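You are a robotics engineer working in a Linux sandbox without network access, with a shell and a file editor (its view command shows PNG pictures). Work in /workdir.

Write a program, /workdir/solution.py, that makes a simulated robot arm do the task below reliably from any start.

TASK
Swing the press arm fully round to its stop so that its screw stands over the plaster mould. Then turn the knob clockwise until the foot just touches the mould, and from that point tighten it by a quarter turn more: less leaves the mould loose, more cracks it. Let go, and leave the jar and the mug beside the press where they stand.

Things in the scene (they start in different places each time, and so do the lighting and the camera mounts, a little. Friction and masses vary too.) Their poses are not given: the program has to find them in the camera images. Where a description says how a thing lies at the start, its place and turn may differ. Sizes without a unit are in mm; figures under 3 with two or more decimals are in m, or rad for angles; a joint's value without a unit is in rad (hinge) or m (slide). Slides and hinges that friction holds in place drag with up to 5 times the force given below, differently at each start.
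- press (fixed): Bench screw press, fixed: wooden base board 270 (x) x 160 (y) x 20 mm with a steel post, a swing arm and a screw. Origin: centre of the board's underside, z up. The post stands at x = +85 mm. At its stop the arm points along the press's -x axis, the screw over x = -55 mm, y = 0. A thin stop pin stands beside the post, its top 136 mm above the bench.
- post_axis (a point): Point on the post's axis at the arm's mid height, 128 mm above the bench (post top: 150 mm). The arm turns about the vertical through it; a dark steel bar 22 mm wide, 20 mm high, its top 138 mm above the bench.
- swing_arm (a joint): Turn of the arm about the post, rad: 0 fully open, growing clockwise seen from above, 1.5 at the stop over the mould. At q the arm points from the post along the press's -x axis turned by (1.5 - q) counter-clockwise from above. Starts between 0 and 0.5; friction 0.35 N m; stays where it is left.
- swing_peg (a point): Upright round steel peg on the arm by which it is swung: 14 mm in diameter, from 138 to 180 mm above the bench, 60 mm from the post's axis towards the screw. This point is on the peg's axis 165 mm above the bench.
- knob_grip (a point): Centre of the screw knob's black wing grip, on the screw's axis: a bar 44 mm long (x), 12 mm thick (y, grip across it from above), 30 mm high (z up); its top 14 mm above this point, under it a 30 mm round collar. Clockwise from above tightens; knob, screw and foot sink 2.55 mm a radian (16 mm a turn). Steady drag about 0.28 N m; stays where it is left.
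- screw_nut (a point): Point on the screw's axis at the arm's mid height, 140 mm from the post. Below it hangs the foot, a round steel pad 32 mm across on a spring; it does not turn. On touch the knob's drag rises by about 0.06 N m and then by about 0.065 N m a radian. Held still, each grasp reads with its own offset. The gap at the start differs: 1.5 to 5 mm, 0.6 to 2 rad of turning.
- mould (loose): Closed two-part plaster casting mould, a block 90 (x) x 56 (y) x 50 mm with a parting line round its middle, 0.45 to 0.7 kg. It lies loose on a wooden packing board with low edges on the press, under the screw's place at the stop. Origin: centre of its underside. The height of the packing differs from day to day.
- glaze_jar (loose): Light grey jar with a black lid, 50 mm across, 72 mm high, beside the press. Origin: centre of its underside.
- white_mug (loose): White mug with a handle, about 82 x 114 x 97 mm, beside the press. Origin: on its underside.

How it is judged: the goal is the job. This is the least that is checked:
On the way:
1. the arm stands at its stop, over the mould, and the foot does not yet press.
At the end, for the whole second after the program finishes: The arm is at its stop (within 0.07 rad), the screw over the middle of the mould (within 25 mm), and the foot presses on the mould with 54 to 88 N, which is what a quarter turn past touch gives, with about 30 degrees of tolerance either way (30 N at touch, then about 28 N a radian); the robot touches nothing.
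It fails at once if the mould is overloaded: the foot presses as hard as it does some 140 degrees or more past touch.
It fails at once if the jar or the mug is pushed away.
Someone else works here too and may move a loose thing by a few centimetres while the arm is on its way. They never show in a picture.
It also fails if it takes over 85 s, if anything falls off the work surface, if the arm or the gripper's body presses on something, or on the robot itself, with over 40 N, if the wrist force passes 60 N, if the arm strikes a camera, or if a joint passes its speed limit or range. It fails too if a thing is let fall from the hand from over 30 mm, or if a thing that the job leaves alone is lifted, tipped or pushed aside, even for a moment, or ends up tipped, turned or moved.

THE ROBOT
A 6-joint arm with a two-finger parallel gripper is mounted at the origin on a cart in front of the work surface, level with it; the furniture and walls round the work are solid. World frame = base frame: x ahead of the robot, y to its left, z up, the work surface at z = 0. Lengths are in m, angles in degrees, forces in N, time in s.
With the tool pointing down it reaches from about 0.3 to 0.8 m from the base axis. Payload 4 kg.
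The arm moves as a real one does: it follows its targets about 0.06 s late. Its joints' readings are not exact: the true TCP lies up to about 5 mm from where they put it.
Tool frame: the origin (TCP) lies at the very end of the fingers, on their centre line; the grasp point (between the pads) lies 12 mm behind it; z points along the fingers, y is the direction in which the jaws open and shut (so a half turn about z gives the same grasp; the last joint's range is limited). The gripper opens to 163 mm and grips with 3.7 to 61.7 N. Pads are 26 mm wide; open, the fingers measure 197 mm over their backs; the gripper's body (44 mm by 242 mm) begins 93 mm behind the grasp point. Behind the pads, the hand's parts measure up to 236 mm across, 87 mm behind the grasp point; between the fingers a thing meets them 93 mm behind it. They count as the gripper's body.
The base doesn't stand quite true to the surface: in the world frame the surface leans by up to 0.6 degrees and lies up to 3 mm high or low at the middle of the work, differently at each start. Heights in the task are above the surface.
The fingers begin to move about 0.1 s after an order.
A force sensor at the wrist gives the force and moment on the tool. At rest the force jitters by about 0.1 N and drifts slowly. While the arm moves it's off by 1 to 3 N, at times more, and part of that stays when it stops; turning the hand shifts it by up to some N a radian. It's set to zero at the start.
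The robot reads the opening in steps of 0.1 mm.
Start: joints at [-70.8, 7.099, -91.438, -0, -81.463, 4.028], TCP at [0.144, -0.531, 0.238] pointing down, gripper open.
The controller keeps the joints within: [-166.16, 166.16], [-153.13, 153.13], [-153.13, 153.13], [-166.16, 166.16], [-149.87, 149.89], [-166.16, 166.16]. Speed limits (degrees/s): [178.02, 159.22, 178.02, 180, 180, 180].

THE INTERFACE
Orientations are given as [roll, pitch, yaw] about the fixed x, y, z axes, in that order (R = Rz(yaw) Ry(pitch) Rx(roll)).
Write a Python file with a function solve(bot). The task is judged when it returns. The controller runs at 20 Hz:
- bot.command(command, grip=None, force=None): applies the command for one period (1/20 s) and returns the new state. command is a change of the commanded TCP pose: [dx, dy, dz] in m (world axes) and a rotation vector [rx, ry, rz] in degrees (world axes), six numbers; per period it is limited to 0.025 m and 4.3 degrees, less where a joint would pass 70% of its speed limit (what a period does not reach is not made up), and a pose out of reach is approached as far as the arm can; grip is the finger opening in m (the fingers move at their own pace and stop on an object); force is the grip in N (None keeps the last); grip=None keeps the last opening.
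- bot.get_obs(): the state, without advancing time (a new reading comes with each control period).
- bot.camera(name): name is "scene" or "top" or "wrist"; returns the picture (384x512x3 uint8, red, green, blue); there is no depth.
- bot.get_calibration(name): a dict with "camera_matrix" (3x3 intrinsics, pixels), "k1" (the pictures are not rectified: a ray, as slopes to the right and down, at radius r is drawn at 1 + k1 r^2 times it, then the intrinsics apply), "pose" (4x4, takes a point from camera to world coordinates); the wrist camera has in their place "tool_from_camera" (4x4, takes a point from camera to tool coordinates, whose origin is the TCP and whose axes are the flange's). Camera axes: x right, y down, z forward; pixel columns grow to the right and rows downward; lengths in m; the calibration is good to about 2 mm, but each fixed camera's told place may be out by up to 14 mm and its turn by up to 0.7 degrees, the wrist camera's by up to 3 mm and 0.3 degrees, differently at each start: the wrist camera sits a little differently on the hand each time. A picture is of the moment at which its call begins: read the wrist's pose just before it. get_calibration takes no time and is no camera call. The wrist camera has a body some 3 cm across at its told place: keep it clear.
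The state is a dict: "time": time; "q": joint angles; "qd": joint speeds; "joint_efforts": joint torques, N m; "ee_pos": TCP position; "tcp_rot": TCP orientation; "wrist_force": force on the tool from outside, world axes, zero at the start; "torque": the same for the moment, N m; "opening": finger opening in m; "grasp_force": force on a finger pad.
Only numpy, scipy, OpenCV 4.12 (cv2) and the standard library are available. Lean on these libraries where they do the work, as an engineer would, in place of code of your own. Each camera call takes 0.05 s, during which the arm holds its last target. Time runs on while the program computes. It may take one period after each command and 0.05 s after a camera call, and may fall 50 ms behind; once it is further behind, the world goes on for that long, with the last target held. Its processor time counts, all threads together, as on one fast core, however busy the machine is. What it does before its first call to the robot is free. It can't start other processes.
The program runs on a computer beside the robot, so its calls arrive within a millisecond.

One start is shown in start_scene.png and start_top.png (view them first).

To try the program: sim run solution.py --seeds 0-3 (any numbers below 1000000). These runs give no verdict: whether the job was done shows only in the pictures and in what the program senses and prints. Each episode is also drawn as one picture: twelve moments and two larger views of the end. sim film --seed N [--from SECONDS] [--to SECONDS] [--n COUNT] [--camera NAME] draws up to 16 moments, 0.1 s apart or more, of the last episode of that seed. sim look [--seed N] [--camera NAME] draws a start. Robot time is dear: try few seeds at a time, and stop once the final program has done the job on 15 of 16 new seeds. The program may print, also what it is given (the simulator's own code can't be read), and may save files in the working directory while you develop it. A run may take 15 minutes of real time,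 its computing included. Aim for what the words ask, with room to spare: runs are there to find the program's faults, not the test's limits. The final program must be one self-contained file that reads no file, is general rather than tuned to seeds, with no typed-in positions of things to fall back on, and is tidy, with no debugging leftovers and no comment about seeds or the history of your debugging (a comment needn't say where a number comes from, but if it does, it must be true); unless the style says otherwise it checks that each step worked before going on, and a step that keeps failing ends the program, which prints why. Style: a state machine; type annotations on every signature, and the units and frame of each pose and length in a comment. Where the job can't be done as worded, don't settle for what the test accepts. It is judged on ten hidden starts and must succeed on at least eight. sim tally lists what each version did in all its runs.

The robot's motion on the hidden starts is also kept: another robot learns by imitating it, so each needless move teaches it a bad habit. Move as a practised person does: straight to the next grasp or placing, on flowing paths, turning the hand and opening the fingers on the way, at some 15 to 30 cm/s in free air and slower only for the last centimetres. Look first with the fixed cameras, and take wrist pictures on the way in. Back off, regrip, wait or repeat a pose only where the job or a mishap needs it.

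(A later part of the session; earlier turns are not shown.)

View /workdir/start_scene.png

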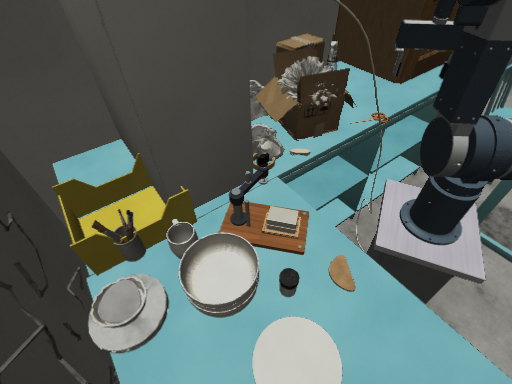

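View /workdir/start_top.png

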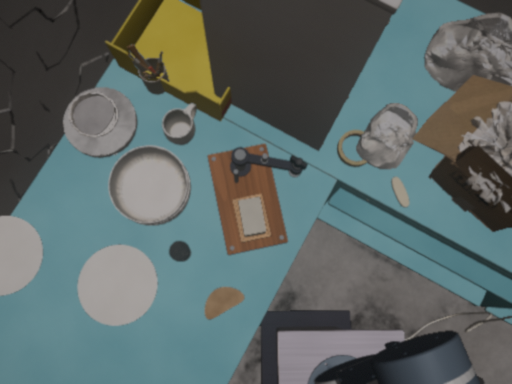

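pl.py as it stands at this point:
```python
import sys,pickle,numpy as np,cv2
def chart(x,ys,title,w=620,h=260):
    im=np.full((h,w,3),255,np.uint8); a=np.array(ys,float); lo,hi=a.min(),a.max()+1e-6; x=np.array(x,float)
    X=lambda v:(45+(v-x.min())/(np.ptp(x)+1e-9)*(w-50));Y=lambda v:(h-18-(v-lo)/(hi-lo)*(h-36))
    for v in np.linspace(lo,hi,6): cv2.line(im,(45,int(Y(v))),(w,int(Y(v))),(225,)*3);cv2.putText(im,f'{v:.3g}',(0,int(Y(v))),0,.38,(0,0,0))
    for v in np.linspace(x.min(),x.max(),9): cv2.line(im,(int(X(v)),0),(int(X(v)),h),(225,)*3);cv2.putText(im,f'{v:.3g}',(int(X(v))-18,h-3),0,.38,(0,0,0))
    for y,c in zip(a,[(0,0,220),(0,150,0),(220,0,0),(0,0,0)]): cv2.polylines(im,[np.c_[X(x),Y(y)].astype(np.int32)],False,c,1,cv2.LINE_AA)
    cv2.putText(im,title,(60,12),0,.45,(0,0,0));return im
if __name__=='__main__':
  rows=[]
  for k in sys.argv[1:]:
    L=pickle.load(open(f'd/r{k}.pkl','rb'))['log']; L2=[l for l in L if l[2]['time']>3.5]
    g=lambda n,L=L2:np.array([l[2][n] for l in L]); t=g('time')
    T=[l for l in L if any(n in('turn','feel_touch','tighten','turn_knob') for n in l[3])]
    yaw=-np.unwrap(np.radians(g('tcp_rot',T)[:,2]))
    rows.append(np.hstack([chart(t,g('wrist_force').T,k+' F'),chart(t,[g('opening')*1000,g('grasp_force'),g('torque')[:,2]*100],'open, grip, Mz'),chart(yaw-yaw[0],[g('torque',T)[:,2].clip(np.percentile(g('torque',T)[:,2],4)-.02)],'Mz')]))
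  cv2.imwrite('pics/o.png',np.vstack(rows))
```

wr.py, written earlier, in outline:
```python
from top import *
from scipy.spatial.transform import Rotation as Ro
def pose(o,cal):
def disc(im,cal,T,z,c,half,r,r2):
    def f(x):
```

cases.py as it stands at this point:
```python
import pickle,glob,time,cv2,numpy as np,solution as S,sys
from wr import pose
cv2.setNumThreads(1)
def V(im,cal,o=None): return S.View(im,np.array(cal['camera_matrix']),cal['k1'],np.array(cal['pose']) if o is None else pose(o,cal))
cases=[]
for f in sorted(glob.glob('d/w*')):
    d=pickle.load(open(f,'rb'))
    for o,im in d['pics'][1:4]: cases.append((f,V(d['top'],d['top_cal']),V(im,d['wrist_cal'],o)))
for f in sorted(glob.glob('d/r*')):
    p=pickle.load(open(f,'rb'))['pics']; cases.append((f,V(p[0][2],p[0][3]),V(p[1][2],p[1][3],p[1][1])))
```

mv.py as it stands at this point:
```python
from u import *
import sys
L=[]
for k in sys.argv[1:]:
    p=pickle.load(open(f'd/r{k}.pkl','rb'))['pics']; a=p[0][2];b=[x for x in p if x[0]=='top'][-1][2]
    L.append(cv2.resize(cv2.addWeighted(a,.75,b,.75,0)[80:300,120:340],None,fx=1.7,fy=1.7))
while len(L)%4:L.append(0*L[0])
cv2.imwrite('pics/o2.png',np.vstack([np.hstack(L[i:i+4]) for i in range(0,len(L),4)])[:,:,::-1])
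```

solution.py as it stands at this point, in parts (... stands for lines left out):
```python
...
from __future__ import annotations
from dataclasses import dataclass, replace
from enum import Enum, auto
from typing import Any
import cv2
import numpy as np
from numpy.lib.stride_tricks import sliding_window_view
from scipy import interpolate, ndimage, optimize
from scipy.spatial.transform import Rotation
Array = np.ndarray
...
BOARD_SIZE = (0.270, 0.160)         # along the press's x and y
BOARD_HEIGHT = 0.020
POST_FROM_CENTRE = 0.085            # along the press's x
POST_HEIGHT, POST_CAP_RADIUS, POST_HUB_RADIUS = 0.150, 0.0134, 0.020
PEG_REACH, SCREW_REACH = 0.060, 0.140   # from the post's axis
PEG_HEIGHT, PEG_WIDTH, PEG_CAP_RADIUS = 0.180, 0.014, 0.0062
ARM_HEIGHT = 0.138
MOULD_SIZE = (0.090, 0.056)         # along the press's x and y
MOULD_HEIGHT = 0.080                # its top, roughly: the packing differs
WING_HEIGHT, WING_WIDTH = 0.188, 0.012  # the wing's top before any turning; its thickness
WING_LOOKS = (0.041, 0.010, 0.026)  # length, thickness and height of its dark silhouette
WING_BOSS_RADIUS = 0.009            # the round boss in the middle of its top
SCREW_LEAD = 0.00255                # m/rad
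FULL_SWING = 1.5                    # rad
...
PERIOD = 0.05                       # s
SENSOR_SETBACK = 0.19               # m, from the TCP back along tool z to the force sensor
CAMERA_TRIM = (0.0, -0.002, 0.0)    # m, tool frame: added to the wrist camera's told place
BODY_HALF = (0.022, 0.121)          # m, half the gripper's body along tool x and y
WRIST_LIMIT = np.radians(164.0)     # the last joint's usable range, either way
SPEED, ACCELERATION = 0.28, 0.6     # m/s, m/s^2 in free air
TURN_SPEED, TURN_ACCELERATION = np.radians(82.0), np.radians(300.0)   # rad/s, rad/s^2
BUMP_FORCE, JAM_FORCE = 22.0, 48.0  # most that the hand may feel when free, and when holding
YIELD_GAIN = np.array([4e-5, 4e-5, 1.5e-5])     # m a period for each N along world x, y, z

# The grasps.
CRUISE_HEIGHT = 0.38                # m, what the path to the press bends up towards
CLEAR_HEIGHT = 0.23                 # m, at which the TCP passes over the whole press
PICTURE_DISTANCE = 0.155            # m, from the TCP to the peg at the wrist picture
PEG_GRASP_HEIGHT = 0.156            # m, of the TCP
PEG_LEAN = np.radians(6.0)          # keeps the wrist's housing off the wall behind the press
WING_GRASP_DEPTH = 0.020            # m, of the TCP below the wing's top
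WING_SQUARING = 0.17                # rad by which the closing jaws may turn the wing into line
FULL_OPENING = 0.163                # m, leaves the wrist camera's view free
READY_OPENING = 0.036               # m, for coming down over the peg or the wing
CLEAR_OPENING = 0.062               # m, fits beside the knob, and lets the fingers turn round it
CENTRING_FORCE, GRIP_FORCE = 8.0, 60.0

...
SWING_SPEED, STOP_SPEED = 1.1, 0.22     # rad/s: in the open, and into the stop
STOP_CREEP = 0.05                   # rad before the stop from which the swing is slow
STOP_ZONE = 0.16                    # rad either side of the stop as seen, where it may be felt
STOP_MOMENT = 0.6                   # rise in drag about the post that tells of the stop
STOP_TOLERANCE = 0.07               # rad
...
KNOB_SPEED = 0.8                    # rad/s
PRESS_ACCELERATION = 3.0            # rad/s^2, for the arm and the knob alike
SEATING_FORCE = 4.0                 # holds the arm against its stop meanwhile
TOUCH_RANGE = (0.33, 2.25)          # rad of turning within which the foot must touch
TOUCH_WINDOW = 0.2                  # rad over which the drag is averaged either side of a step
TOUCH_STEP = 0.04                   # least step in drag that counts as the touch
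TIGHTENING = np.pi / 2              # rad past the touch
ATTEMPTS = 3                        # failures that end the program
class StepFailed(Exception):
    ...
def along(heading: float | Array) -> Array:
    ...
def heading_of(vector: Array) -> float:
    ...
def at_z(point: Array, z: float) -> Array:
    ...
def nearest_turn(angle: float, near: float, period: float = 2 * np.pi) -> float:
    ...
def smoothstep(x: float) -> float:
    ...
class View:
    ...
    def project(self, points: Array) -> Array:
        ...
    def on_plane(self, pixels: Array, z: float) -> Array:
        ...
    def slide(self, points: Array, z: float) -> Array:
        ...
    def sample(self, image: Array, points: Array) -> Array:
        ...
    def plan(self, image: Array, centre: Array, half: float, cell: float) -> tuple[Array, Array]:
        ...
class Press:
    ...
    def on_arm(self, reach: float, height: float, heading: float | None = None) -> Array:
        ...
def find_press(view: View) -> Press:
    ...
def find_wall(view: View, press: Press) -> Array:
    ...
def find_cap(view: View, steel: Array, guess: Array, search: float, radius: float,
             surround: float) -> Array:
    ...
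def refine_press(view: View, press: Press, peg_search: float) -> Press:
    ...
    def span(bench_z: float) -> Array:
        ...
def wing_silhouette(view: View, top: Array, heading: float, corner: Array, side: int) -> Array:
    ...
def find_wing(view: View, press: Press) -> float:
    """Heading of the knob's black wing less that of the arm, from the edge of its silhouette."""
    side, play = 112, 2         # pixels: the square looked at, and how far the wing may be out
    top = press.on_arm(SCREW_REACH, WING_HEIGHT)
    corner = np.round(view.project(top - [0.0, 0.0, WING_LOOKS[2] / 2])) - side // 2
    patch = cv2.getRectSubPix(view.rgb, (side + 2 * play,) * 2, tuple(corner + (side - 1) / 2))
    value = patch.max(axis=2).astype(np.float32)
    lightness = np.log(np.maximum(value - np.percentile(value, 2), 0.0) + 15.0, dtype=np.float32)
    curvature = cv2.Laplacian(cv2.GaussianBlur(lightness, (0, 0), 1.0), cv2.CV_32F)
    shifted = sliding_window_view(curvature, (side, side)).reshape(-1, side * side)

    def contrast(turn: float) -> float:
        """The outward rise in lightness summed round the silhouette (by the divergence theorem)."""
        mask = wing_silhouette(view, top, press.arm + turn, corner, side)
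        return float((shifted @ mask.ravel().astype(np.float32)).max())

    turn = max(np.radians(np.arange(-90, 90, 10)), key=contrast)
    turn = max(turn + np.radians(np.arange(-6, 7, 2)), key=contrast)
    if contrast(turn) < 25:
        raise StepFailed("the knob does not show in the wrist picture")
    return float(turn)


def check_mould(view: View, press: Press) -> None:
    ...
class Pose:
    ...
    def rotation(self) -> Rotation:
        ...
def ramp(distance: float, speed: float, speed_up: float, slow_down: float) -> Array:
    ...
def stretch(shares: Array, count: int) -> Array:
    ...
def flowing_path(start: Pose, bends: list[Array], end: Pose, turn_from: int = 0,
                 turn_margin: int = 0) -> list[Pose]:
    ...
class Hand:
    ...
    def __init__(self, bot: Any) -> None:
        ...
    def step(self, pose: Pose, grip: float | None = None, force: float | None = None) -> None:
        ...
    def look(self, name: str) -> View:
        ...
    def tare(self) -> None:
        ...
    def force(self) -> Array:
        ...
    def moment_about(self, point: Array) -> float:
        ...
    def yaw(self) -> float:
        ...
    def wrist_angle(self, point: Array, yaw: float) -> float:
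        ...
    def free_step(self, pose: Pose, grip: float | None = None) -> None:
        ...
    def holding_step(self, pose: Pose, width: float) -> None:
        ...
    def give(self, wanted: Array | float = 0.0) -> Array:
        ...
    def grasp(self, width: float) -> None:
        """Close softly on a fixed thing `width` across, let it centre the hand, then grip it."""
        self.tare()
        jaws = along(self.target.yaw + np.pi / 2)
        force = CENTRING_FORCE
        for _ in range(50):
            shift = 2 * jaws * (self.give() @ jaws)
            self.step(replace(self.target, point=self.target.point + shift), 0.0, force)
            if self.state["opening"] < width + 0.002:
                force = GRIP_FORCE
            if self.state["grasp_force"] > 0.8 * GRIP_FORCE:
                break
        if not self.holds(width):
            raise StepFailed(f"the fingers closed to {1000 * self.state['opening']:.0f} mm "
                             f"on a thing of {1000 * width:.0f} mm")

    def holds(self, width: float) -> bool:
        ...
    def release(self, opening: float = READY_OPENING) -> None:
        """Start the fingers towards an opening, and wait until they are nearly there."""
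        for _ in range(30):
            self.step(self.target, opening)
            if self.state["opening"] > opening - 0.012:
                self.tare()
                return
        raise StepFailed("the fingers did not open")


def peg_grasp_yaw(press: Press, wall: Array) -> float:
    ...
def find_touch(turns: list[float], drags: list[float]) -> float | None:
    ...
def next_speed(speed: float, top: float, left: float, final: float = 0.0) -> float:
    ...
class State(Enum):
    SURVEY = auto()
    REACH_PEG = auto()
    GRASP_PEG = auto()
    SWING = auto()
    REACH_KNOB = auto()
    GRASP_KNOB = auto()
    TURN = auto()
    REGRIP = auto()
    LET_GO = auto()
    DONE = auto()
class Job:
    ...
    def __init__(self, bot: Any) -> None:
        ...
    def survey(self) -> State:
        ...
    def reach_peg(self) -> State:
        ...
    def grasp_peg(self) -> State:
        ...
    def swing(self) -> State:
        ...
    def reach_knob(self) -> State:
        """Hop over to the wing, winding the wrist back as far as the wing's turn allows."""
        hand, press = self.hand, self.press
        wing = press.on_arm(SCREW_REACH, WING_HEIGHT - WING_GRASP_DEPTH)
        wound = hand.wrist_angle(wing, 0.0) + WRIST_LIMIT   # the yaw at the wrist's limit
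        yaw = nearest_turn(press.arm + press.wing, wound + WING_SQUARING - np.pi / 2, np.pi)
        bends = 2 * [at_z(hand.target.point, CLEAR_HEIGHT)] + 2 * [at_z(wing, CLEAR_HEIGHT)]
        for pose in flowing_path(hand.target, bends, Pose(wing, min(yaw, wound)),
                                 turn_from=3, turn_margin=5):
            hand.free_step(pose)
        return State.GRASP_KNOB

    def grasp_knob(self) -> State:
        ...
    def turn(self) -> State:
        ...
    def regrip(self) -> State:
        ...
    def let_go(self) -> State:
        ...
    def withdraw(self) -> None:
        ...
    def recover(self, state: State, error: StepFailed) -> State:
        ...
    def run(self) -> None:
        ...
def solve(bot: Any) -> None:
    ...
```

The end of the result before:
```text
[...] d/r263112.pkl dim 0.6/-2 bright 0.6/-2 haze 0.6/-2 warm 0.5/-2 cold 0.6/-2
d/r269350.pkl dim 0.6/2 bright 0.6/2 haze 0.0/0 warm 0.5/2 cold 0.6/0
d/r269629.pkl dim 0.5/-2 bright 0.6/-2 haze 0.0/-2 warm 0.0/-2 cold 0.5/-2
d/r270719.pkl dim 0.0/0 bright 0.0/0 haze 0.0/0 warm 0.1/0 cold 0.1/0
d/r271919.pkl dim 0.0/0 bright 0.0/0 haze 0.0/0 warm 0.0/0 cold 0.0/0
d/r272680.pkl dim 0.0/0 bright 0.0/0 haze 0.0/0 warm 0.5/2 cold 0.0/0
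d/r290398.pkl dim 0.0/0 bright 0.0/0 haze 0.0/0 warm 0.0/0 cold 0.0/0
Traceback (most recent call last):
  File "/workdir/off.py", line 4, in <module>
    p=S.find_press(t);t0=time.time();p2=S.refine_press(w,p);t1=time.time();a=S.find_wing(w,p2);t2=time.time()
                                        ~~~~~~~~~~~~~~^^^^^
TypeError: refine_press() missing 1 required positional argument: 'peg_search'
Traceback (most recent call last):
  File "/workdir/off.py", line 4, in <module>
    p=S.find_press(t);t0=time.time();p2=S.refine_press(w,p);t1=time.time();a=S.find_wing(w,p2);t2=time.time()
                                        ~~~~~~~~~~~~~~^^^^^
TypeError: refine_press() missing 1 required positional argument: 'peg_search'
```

```bash
cd /workdir; (cat solution.py; echo "WING_SQUARING=-0.5"; cat wrap.txt) > t1.py
(cat solution.py; echo "WRIST_LIMIT=np.radians(103)"; cat wrap.txt) > t2.py
(cat solution.py; cat <<'E'
_fw=find_wing;_n=[0,0]
def find_wing(v,p):
    _n[0]+=1
    if _n[0]==1: raise StepFailed('injected')
    return _fw(v,p)
_gk=Job.grasp_knob
def gk(self):
    r=_gk(self);_n[1]+=1
    if _n[1]==1: raise StepFailed('injected')
    return r
Job.grasp_knob=gk
E
cat wrap.txt) > t3.py
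sim run t1.py --seeds 8; sim run t2.py --seeds 9; sim run t3.py --seeds 4; python3 pl.py 263112 269629 290398; python3 an.py 263112 269629 290398
```

View /workdir/pics/o.png

```text
seed 8: stopped at 12.40 s: the program stopped with an error, or used up its computing time (12.4 s)
  peaks (forces smoothed over 0.04 s; joint_speed as a share of its limit): {'wrist_N': 17.43, 'joint_speed': 0.45}
  printed:
    Traceback (most recent call last):
      File "/workdir/t1.py", line 731, in solve
        try: _solve(B()); B().camera('top'); B().camera('scene'); B().camera('wrist')
             ~~~~~~^^^^^
      File "/workdir/t1.py", line 711, in solve
        Job(bot).run()
        ~~~~~~~~~~~~^^
      File "/workdir/t1.py", line 703, in run
        state = steps[state]()
      File "/workdir/t1.py", line 664, in regrip
        for pose in flowing_path(hand.target, [], back):
                    ~~~~~~~~~~~~^^^^^^^^^^^^^^^^^^^^^^^
      File "/workdir/t1.py", line 362, in flowing_path
        points = interpolate.make_interp_spline(arc / arc[-1], curve, k=1)(stretch(moves, count))
                 ~~~~~~~~~~~~~~~~~~~~~~~~~~~~~~^^^^^^^^^^^^^^^^^^^^^^^^^^^
    ValueError: Expect x to not have duplicates
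    log 263112
seed 8 drawn, picture: /workdir/pics/film_31_8.png
1 run
seed 9: ran (12.65 s)
  peaks (forces smoothed over 0.04 s; joint_speed as a share of its limit): {'wrist_N': 24.37, 'joint_speed': 0.48}
  printed:
    Stopped: in TURN, the foot was not felt to touch the mould.
    log 269629
seed 9 drawn, picture: /workdir/pics/film_32_9.png
1 run
seed 4: ran (19.65 s)
  peaks (forces smoothed over 0.04 s; joint_speed as a share of its limit): {'wrist_N': 21.13, 'joint_speed': 0.48}
  printed:
    Trying again: in REACH_PEG, injected.
    Trying again: in GRASP_KNOB, injected.
    Stopped: in GRASP_KNOB, the fingers closed to 29 mm on a thing of 12 mm.
    log 290398
seed 4 drawn, picture: /workdir/pics/film_33_4.png
1 run
263112 yaw 12 q0 0.07 wing -6 z -0.0025 pegerr 2.2 1.4 knoberr -1.8 orbit [1.4 0.9 5.8] stall 0.021 knob 0.016 0.014 q6 23 162 wall 46 op 39
269629 yaw -2 q0 -0.01 wing -28 z -0.0035 pegerr 1.8 4.3 knoberr -0.3 orbit [1.1 1.1 1.5] stall 0.063 knob 0.031 0.024 q6 67 102 wall 101 op 37
290398 no turn
Traceback (most recent call last):
  File "/workdir/pl.py", line 15, in <module>
    yaw=-np.unwrap(np.radians(g('tcp_rot',T)[:,2]))
                              ~~~~~~~~~~~~~~^^^^^
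IndexError: too many indices for array: array is 1-dimensional, but 2 were indexed
```

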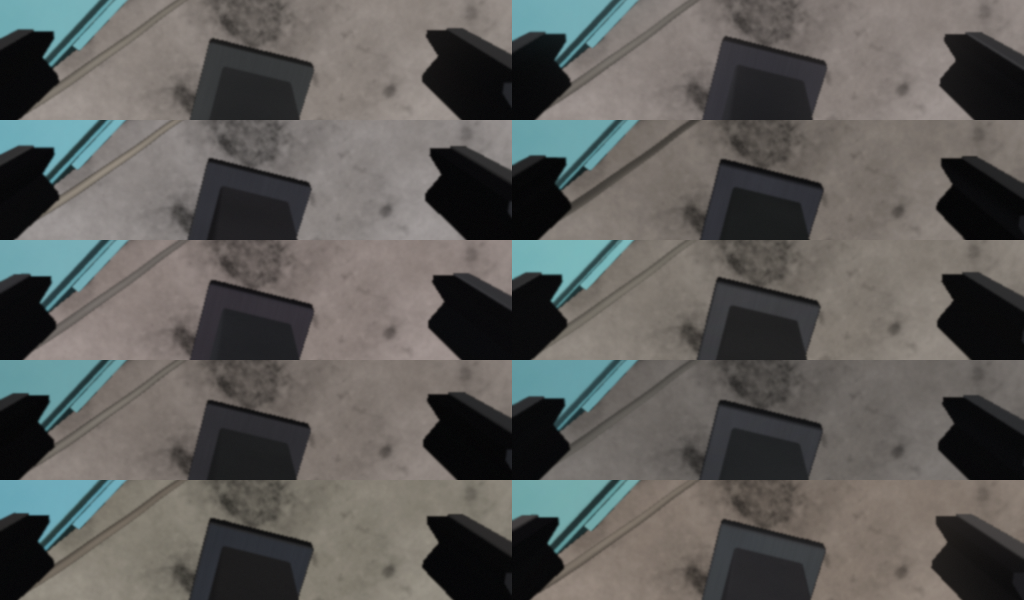

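```bash
cd /workdir; cat > dd.py <<'E'
import pickle,numpy as np,cv2,solution as S
from wr import pose
def V(im,cal,o=None): return S.View(im,np.array(cal['camera_matrix']),cal['k1'],np.array(cal['pose']) if o is None else pose(o,cal))
d=pickle.load(open('d/r290398.pkl','rb'));p=d['pics'];pr=S.find_press(V(p[0][2],p[0][3]));print(pr)
for i,x in enumerate(p[1:4]):
    if i==2: pr.arm=pr.stop
    w=V(x[2],x[3],x[1]);pr=S.refine_press(w,pr,.02);print(x[1]['ee_pos'],pr,S.find_wing(w,pr))
cv2.imwrite('pics/o.png',np.hstack([x[2] for x in p[1:4]])[:,:,::-1])
last=None
for c,g,o,n in d['log']:
    m=[a for a in n if a in('reach_peg','grasp_peg','swing','reach_knob','grasp_knob','withdraw')]
    if m!=last: print(round(o['time'],2),m,o['ee_pos'].round(4),o['tcp_rot'].round(),o['opening'])
    last=m
E
python3 dd.py
```

View /workdir/pics/o.png

```text
Press(post=array([0.57763006, 0.21955023, 0.        ]), stop=3.2486303076089604, arm=4.548630307608961, wing=0.0)
[0.49665637 0.11174159 0.30693361] Press(post=array([ 0.58614486,  0.21900197, -0.0035    ]), stop=3.2486303076089604, arm=4.56139331948125, wing=0.0) -0.45378560551852565
[0.52428951 0.16799077 0.32976635] Press(post=array([ 0.5869788 ,  0.21860021, -0.004     ]), stop=3.2486303076089604, arm=4.560071790759401, wing=0.0) -0.48869219055841223
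[0.46699214 0.21552337 0.33611829] Press(post=array([ 0.58932459,  0.21900006, -0.0075    ]), stop=3.2486303076089604, arm=3.272584951904229, wing=0.0) -0.45378560551852565
0.1 ['reach_peg'] [ 0.1439 -0.5307  0.2382] [-180.    0.  -75.] 0.163308
3.25 ['withdraw'] [0.5227 0.135  0.2879] [180.   6. 159.] 0.13206
3.55 ['reach_peg'] [0.5261 0.1384 0.2861] [180.   6. 161.] 0.155744
5.35 ['grasp_peg'] [0.5772 0.158  0.1523] [180.   6. 170.] 0.03596
5.65 ['swing'] [0.5776 0.1577 0.1524] [180.   6. 170.] 0.013268
7.7 ['reach_knob'] [0.5274 0.2131 0.1527] [-180.    6.   92.] 0.032240000000000005
9.25 ['grasp_knob'] [0.4474 0.2023 0.1653] [180.   0. 160.] 0.03596
9.6 ['withdraw'] [0.4475 0.2006 0.1651] [-180.   -0.  160.] 0.01178
10.7 ['reach_peg'] [0.447  0.2004 0.2302] [-180.   -0.  160.] 0.03596
12.65 ['grasp_peg'] [0.5296 0.2093 0.1491] [180.   6. 177.] 0.03596
12.95 ['swing'] [0.5298 0.2093 0.1491] [180.   6. 177.] 0.013268
13.35 ['reach_knob'] [0.5296 0.2095 0.1487] [180.   6. 174.] 0.032240000000000005
14.75 ['grasp_knob'] [0.45   0.2021 0.1609] [-180.    0.  162.] 0.03596
17.25 ['withdraw'] [0.4493 0.1998 0.1605] [180.  -0. 162.] 0.029016
```

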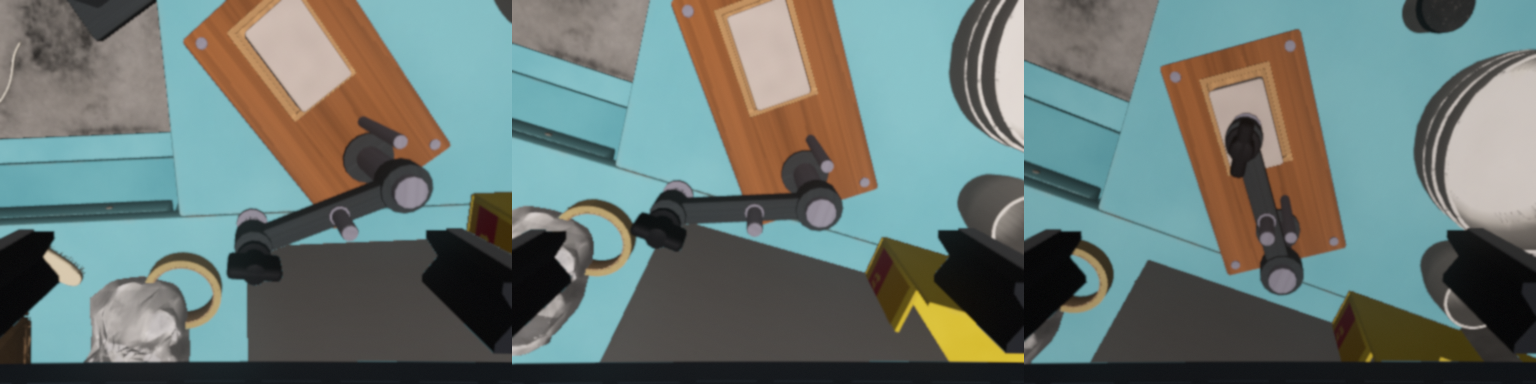

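```bash
cd /workdir; cat > ed7.py <<'E'
s=open('solution.py').read()
def sub(a,b):
    global s
    assert a in s,a; s=s.replace(a,b)
sub("""    points = interpolate.make_interp_spline(arc / arc[-1], curve, k=1)(stretch(moves, count))
""","""    points = np.column_stack([np.interp(arc[-1] * stretch(moves, count), arc, coordinate)
                              for coordinate in curve.T])
""")
open('solution.py','w').write(s)
E
python3 ed7.py; (cat solution.py; cat <<'E'
def probe(self):
    h,p=self.hand,self.press;out=[]
    for reach,top,op in((0,.15,0.),(.14,.188,0.),(.14,.158,.018)):
        pt=p.on_arm(reach,top+.012);yaw=nearest_turn(p.arm+p.wing,2.6,np.pi) if reach else 2.6
        b=2*[at_z(h.target.point,.24)]+2*[at_z(pt,.24)]
        for q in flowing_path(h.target,b,Pose(pt,yaw),3,8): h.step(q,op)
        for i in range(3):h.step(h.target)
        h.tare()
        for i in range(60):
            h.step(replace(h.target,point=h.target.point-[0,0,.0005]))
            if h.force()[2]>4:break
        out.append(round(1000*h.state['ee_pos'][2],1))
    print('post,wing,collar',out,'est z',p.post[2],'wing',p.wing)
    return State.DONE
Job.grasp_knob=probe
E
) > t4.py; sim run t4.py --seeds 4,6,7 | grep -v -e peaks -e drawn
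```

```text
seed 4: stopped at 8.30 s: the force at the wrist passed 60 N (8.3 s)
seed 6: stopped at 8.73 s: the force at the wrist passed 60 N (8.73 s, 0.08 s of it while the program computed)
seed 7: stopped at 8.35 s: the force at the wrist passed 60 N (8.35 s)
3 run
```

```bash
cd /workdir; sed -i 's/^Job.grasp_knob=probe/Job.reach_knob=probe/; s/^        pt=p.on_arm(reach,top+.012);/        [h.step(q) for q in flowing_path(h.target,[],replace(h.target,point=at_z(h.target.point,.22)))];[h.step(h.target,op) for i in range(6)]\n&/; s/0.,*)),(.14,.158,.018))/XX/; s/(.14,.158,.018)/(.14,.158,.020)/' t4.py; tail -18 t4.py; sim run t4.py --seeds 4 | grep -v -e drawn
```

```text
    except StepFailed as error:
        print(f"Stopped while recovering: {error}.")
def probe(self):
    h,p=self.hand,self.press;out=[]
    for reach,top,op in((0,.15,0.),(.14,.188,0.),(.14,.158,.020)):
        [h.step(q) for q in flowing_path(h.target,[],replace(h.target,point=at_z(h.target.point,.22)))];[h.step(h.target,op) for i in range(6)]
        pt=p.on_arm(reach,top+.012);yaw=nearest_turn(p.arm+p.wing,2.6,np.pi) if reach else 2.6
        b=2*[at_z(h.target.point,.24)]+2*[at_z(pt,.24)]
        for q in flowing_path(h.target,b,Pose(pt,yaw),3,8): h.step(q,op)
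        for i in range(3):h.step(h.target)
        h.tare()
        for i in range(60):
            h.step(replace(h.target,point=h.target.point-[0,0,.0005]))
            if h.force()[2]>4:break
        out.append(round(1000*h.state['ee_pos'][2],1))
    print('post,wing,collar',out,'est z',p.post[2],'wing',p.wing)
    return State.DONE
Job.reach_knob=probe
seed 4: ran (17.35 s)
  peaks (forces smoothed over 0.04 s; joint_speed as a share of its limit): {'wrist_N': 14.51, 'joint_speed': 0.51}
  printed:
    post,wing,collar [np.float64(150.6), np.float64(190.0), np.float64(162.6)] est z -0.0040000000000000036 wing -0.45378560551852565
1 run
```

```bash
cd /workdir; sim run t4.py --seeds 6,7,9 | grep -v -e drawn -e peaks
```

```text
seed 6: ran (18.8 s)
  printed:
    post,wing,collar [np.float64(150.0), np.float64(190.0), np.float64(162.6)] est z 0.0010000000000000009 wing -0.17453292519943295
seed 7: ran (19.75 s)
  printed:
    post,wing,collar [np.float64(149.8), np.float64(188.6), np.float64(161.5)] est z 0.0020000000000000018 wing -0.2792526803190927
seed 9: ran (18.98 s, 0.08 s of it while the program computed)
  printed:
    post,wing,collar [np.float64(147.1), np.float64(186.4), np.float64(159.0)] est z -0.003500000000000003 wing -0.48869219055841223
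3 run
```

```bash
cd /workdir; cat > ed8.py <<'E'
s=open('solution.py').read()
def sub(a,b):
    global s
    assert a in s,a; s=s.replace(a,b)
sub("WING_GRASP_DEPTH = 0.020            # m, of the TCP below the wing's top","WING_GRASP_HEIGHT = 0.173           # m, of the TCP: well clear of the collar under the wing")
sub("WING_HEIGHT - WING_GRASP_DEPTH","WING_GRASP_HEIGHT")
sub("PEG_GRASP_HEIGHT = 0.156","PEG_GRASP_HEIGHT = 0.158")
open('solution.py','w').write(s)
E
python3 ed8.py; sed -n '/^_fw=find_wing/,/^Job.grasp_knob=gk/p' t3.py > inj.txt
(cat solution.py; echo "WING_SQUARING=-0.5"; cat wrap.txt) > t1.py
(cat solution.py; echo "WRIST_LIMIT=np.radians(105)"; cat wrap.txt) > t2.py
cat solution.py inj.txt wrap.txt > t3.py
sim run t1.py --seeds 8; sim run t2.py --seeds 9; sim run t3.py --seeds 4; python3 pl.py 263112 269629 290398; python3 an.py 263112 269629 290398
```

View /workdir/pics/o.png

```text
seed 8: ran (19.0 s)
  peaks (forces smoothed over 0.04 s; joint_speed as a share of its limit): {'wrist_N': 16.62, 'joint_speed': 0.45}
  printed:
    Done: the foot touched after 92 degrees and the knob was turned 90 degrees more.
    log 263112
seed 8 drawn, picture: /workdir/pics/film_41_8.png
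1 run
seed 9: ran (28.3 s)
  peaks (forces smoothed over 0.04 s; joint_speed as a share of its limit): {'wrist_N': 24.49, 'joint_speed': 0.45}
  printed:
    Trying again: in GRASP_KNOB, the fingers closed to 15 mm on a thing of 12 mm.
    Trying again: in GRASP_KNOB, the fingers closed to 15 mm on a thing of 12 mm.
    Stopped: in GRASP_KNOB, the fingers closed to 15 mm on a thing of 12 mm.
    log 269629
seed 9 drawn, picture: /workdir/pics/film_42_9.png
1 run
seed 4: ran (20.75 s)
  peaks (forces smoothed over 0.04 s; joint_speed as a share of its limit): {'wrist_N': 19.42, 'joint_speed': 0.47}
  printed:
    Trying again: in REACH_PEG, injected.
    Trying again: in GRASP_KNOB, injected.
    Done: the foot touched after 54 degrees and the knob was turned 90 degrees more.
    log 290398
seed 4 drawn, picture: /workdir/pics/film_43_4.png
1 run
263112 yaw 12 q0 0.07 wing 10 z -0.003 pegerr 2.0 1.7 knoberr -1.1 orbit [5.2 2.4 5.8] stall 0.016 knob 0.017 0.022 q6 23 23 wall 46 op 37
269629 no turn
290398 yaw 6 q0 0.2 wing -26 z -0.004 pegerr 1.8 2.0 knoberr 1.5 orbit [0.6 0.3 6. ] stall 0.062 knob 0.031 0.031 q6 -131 11 wall 46 op 44
Traceback (most recent call last):
  File "/workdir/pl.py", line 15, in <module>
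    yaw=-np.unwrap(np.radians(g('tcp_rot',T)[:,2]))
                              ~~~~~~~~~~~~~~^^^^^
IndexError: too many indices for array: array is 1-dimensional, but 2 were indexed
```

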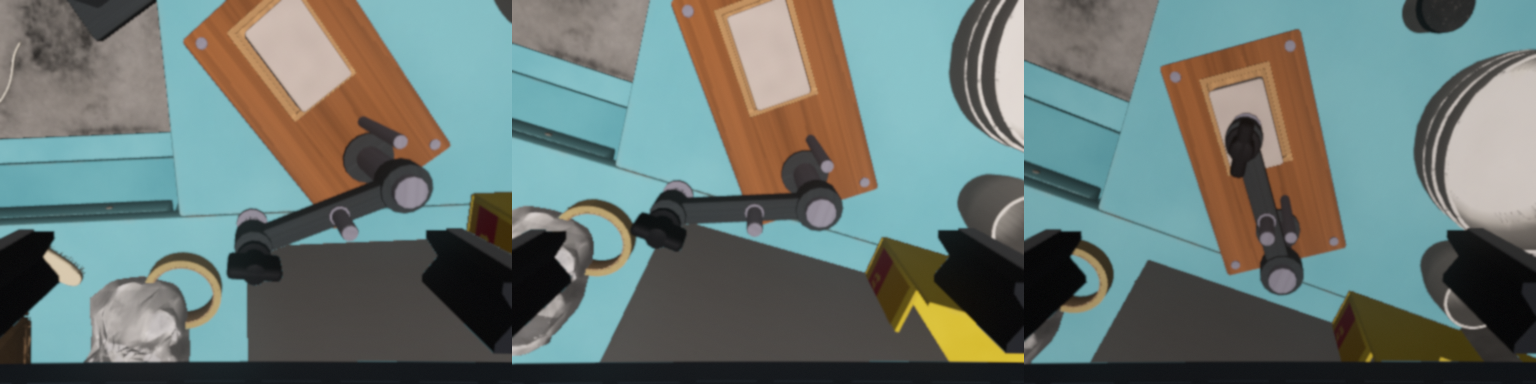

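```bash
cd /workdir; cat > ed9.py <<'E'
s=open('solution.py').read()
def sub(a,b):
    global s
    assert a in s,a; s=s.replace(a,b)
sub('''            if self.state["opening"] < width + 0.002:
                force = GRIP_FORCE
            if self.state["grasp_force"] > 0.8 * GRIP_FORCE:
                break
''','''            closed = self.state["opening"] < width + 0.002
            balanced = (self.state["grasp_force"] > CENTRING_FORCE / 2
                        and abs(self.force() @ jaws) < CENTRING_FORCE)
            if closed or balanced:
                force = GRIP_FORCE
            if closed and self.state["grasp_force"] > 0.8 * GRIP_FORCE:
                break
''')
sub("for _ in range(50):","for _ in range(30):")
open('solution.py','w').write(s)
E
python3 ed9.py; cat > wd.py <<'E'
import sys,re,types
src=open('solution.py').read().replace("    if contrast(turn) < 25","    global DBG; DBG=contrast\n    if contrast(turn) < 25")
S2=types.ModuleType('S2');sys.modules['S2']=S2;exec(src,S2.__dict__)
from cases import *
L=[]
for f,t,w in cases:
    p=S.refine_press(w,S.find_press(t),.006);a=S2.find_wing(w,p)
    con=S2.DBG;A=np.arange(-90,90,2);c=np.array([con(np.radians(x)) for x in A])
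    top=p.on_arm(.14,S.WING_HEIGHT);cn=np.round(w.project(top-[0,0,.013]))-56
    print(f,round(np.degrees(a)),A[c.argmax()],c.max().round(),c[abs(A-A[c.argmax()])>11].max().round(),c[::5].round() if abs(np.degrees(a)-A[c.argmax()])>3 else '')
    pa=cv2.getRectSubPix(w.rgb,(112,112),tuple(cn+55.5))
    m=S.wing_silhouette(w,top,p.arm+a,cn,112).astype(np.float32);im=cv2.resize((255*(pa/255)**.6).astype(np.uint8),None,fx=2,fy=2,interpolation=cv2.INTER_CUBIC)
    cv2.drawContours(im,cv2.findContours((cv2.resize(m,None,fx=2,fy=2)>.5).astype(np.uint8),0,1)[0],-1,(255,0,0),1);L.append(im)
while len(L)%8:L.append(0*L[0])
cv2.imwrite('pics/o.png',np.vstack([np.hstack(L[i:i+8]) for i in range(0,len(L),8)])[:,:,::-1])
E
python3 wd.py
```

View /workdir/pics/o.png

```text
d/w269350.pkl -24 -24 46.0 32.0 
d/w269350.pkl -24 -24 59.0 36.0 
d/w269350.pkl -22 -22 74.0 44.0 
d/w271919.pkl -20 -20 62.0 37.0 
d/w271919.pkl -20 -20 64.0 40.0 
d/w271919.pkl -18 -18 72.0 41.0 
d/w288979.pkl -2 -2 54.0 30.0 
d/w288979.pkl 0 0 61.0 35.0 
d/w288979.pkl 0 0 70.0 34.0 
d/w290308.pkl -28 -28 55.0 34.0 
d/w290308.pkl -26 -26 59.0 37.0 
d/w290308.pkl -26 -26 67.0 45.0 
d/r258307.pkl -10 -10 60.0 37.0 
d/r263112.pkl 10 -6 32.0 29.0 [ 7.  3.  4.  6.  6.  8. 13. 17. 26. 29. 29. 18.  6.  4.  3.  2.  2.  6.]
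d/r269350.pkl -22 -22 54.0 30.0 
d/r269629.pkl -28 -28 53.0 32.0 
d/r270719.pkl -14 -14 57.0 34.0 
d/r271919.pkl -20 -20 62.0 39.0 
d/r272680.pkl -8 -8 61.0 39.0 
d/r290398.pkl -26 -26 47.0 32.0
```

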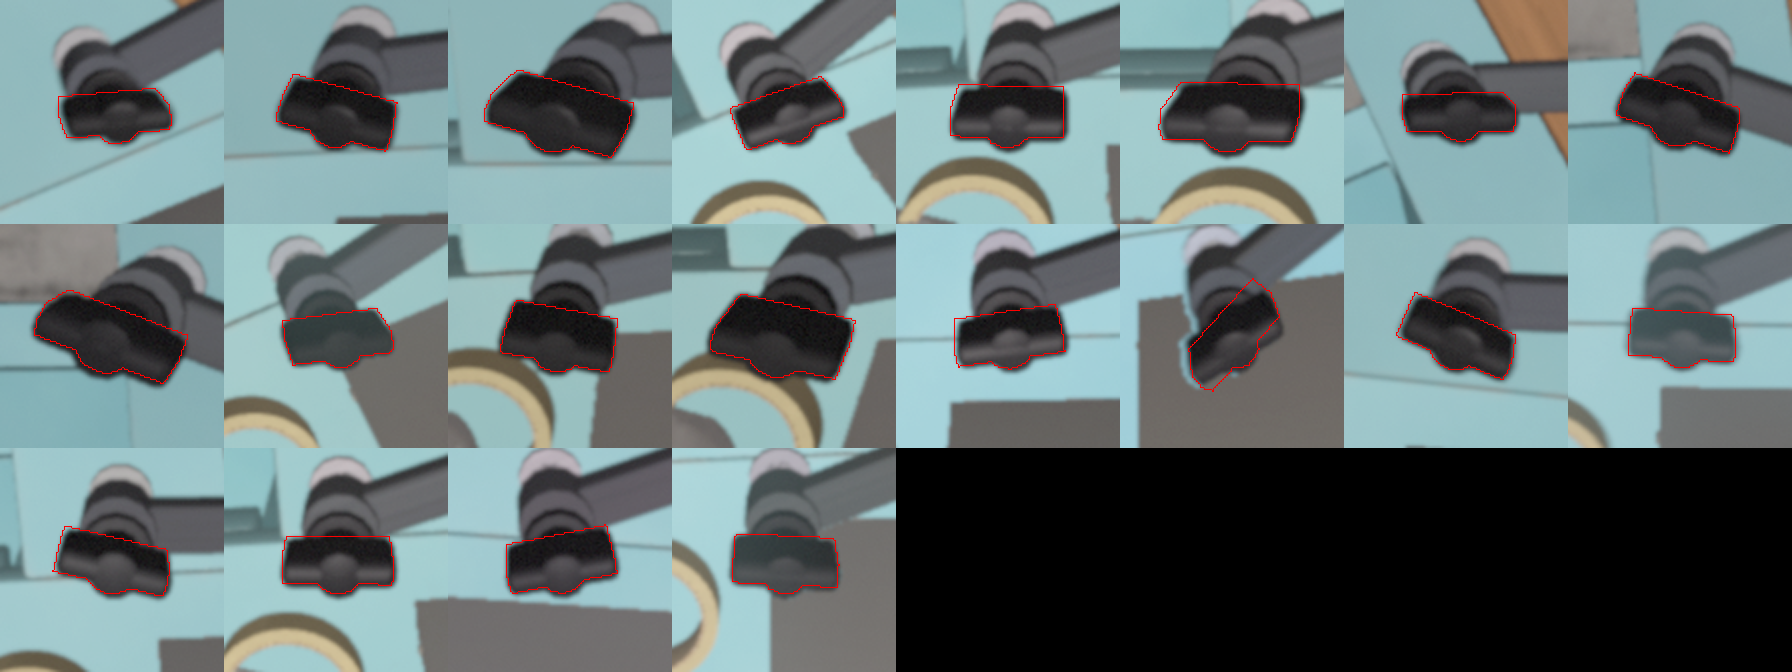

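```bash
cd /workdir; cp solution.py s0.py; for cap in 40 60; do sed "s/np.log(np.maximum(value - np.percentile(value, 2), 0.0) + 15.0, dtype/np.log(np.clip(value - np.percentile(value, 2), 0, $cap) + 15, dtype/; s/np.arange(-90, 90, 10)/np.arange(-90, 90, 5)/; s/np.arange(-6, 7, 2)/np.arange(-4, 5, 2)/" s0.py > solution.py; python3 wd.py 2>&1 | tail -21 > c$cap.txt; done; paste c40.txt c60.txt | cut -c1-160
```

```text
Traceback (most recent call last):	d/w269350.pkl -21 -22 31.0 22.0 
  File "/workdir/wd.py", line 7, in <module>	d/w269350.pkl -23 -24 42.0 25.0 
    p=S.refine_press(w,S.find_press(t),.006);a=S2.find_wing(w,p)	d/w269350.pkl -22 -22 52.0 32.0 
  File "<string>", line 304, in find_wing	d/w271919.pkl -20 -20 39.0 24.0 
S2.StepFailed: the knob does not show in the wrist picture	d/w271919.pkl -18 -18 44.0 30.0 
	d/w288979.pkl 0 0 42.0 25.0 
	d/w288979.pkl 0 0 49.0 26.0 
	d/w288979.pkl 0 0 55.0 28.0 
	d/w290308.pkl -28 -28 43.0 28.0 
	d/w290308.pkl -27 -26 45.0 30.0 
	d/w290308.pkl -25 -26 52.0 33.0 
	d/r258307.pkl -8 -8 31.0 22.0 
	d/r263112.pkl -5 -6 28.0 25.0 
	d/r269350.pkl -23 -22 37.0 19.0 
	d/r269629.pkl -30 -30 37.0 22.0 
	d/r270719.pkl -15 -14 33.0 21.0 
	d/r271919.pkl -20 -20 38.0 24.0 
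	d/r272680.pkl -8 -8 39.0 26.0 
	d/r290398.pkl -28 -28 38.0 25.0
```

```bash
cd /workdir; sed "s/np.arange(-90, 90, 10)/np.arange(-90, 90, 5)/; s/np.arange(-6, 7, 2)/np.arange(-4, 5, 2)/; s/contrast(turn) < 25/contrast(turn) < 18/" s0.py > solution.py; sed -i 's/< 25/< 18/g' wd.py; python3 wd.py | tail -8
(cat solution.py; echo "WRIST_LIMIT=np.radians(105)"; cat wrap.txt) > t2.py; sim run t2.py --seeds 9; cat solution.py wrap.txt > dbg.py; sim run dbg.py --seeds 100-105 | tee out.txt | grep -v drawn;  K=$(grep -oP 'log \K\d+' out.txt); python3 an.py $K; python3 pl.py 269629 $K; python3 mv.py $K
```

View /workdir/pics/o.png

```text
d/r258307.pkl -10 -10 60.0 37.0 
d/r263112.pkl -5 -6 32.0 29.0 
d/r269350.pkl -23 -22 54.0 30.0 
d/r269629.pkl -28 -28 53.0 32.0 
d/r270719.pkl -15 -14 57.0 34.0 
d/r271919.pkl -20 -20 62.0 39.0 
d/r272680.pkl -8 -8 61.0 39.0 
d/r290398.pkl -27 -26 47.0 32.0 
seed 9: ran (14.0 s)
  peaks (forces smoothed over 0.04 s; joint_speed as a share of its limit): {'wrist_N': 24.49, 'joint_speed': 0.45}
  printed:
    Done: the foot touched after 44 degrees and the knob was turned 90 degrees more.
    log 269629
seed 9 drawn, picture: /workdir/pics/film_44_9.png
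1 run
seed 100: ran (15.05 s)
  peaks (forces smoothed over 0.04 s; joint_speed as a share of its limit): {'wrist_N': 20.75, 'joint_speed': 0.41}
  printed:
    Trying again: in REACH_PEG, the peg is not at its distance from the post in the wrist picture.
    Done: the foot touched after 60 degrees and the knob was turned 90 degrees more.
    log 260859
seed 101: ran (16.05 s)
  peaks (forces smoothed over 0.04 s; joint_speed as a share of its limit): {'wrist_N': 17.4, 'joint_speed': 0.47}
  printed:
    Done: the foot touched after 116 degrees and the knob was turned 90 degrees more.
    log 243846
seed 102: ran (14.2 s)
  peaks (forces smoothed over 0.04 s; joint_speed as a share of its limit): {'wrist_N': 15.53, 'joint_speed': 0.45}
  printed:
    Done: the foot touched after 59 degrees and the knob was turned 90 degrees more.
    log 291456
seed 103: ran (14.9 s, 0.05 s of it while the program computed)
  peaks (forces smoothed over 0.04 s; joint_speed as a share of its limit): {'wrist_N': 16.23, 'joint_speed': 0.41}
  printed:
    Done: the foot touched after 66 degrees and the knob was turned 90 degrees more.
    log 259551
seed 104: ran (13.8 s)
  peaks (forces smoothed over 0.04 s; joint_speed as a share of its limit): {'wrist_N': 11.76, 'joint_speed': 0.42}
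  printed:
    Done: the foot touched after 48 degrees and the knob was turned 90 degrees more.
    log 262607
seed 105: ran (15.65 s)
  peaks (forces smoothed over 0.04 s; joint_speed as a share of its limit): {'wrist_N': 22.63, 'joint_speed': 0.47}
  printed:
    Done: the foot touched after 69 degrees and the knob was turned 90 degrees more.
    log 281528
6 run
Traceback (most recent call last):
  File "/workdir/an.py", line 7, in <module>
    w=V(p[1][2],p[1][3],p[1][1]);t=V(p[0][2],p[0][3]);p0=S.find_press(t);pr=S.refine_press(w,p0,.006)
                                                                            ~~~~~~~~~~~~~~^^^^^^^^^^^
  File "/workdir/solution.py", line 264, in refine_press
    raise StepFailed("the peg is not at its distance from the post in the wrist picture")
solution.StepFailed: the peg is not at its distance from the post in the wrist picture
```

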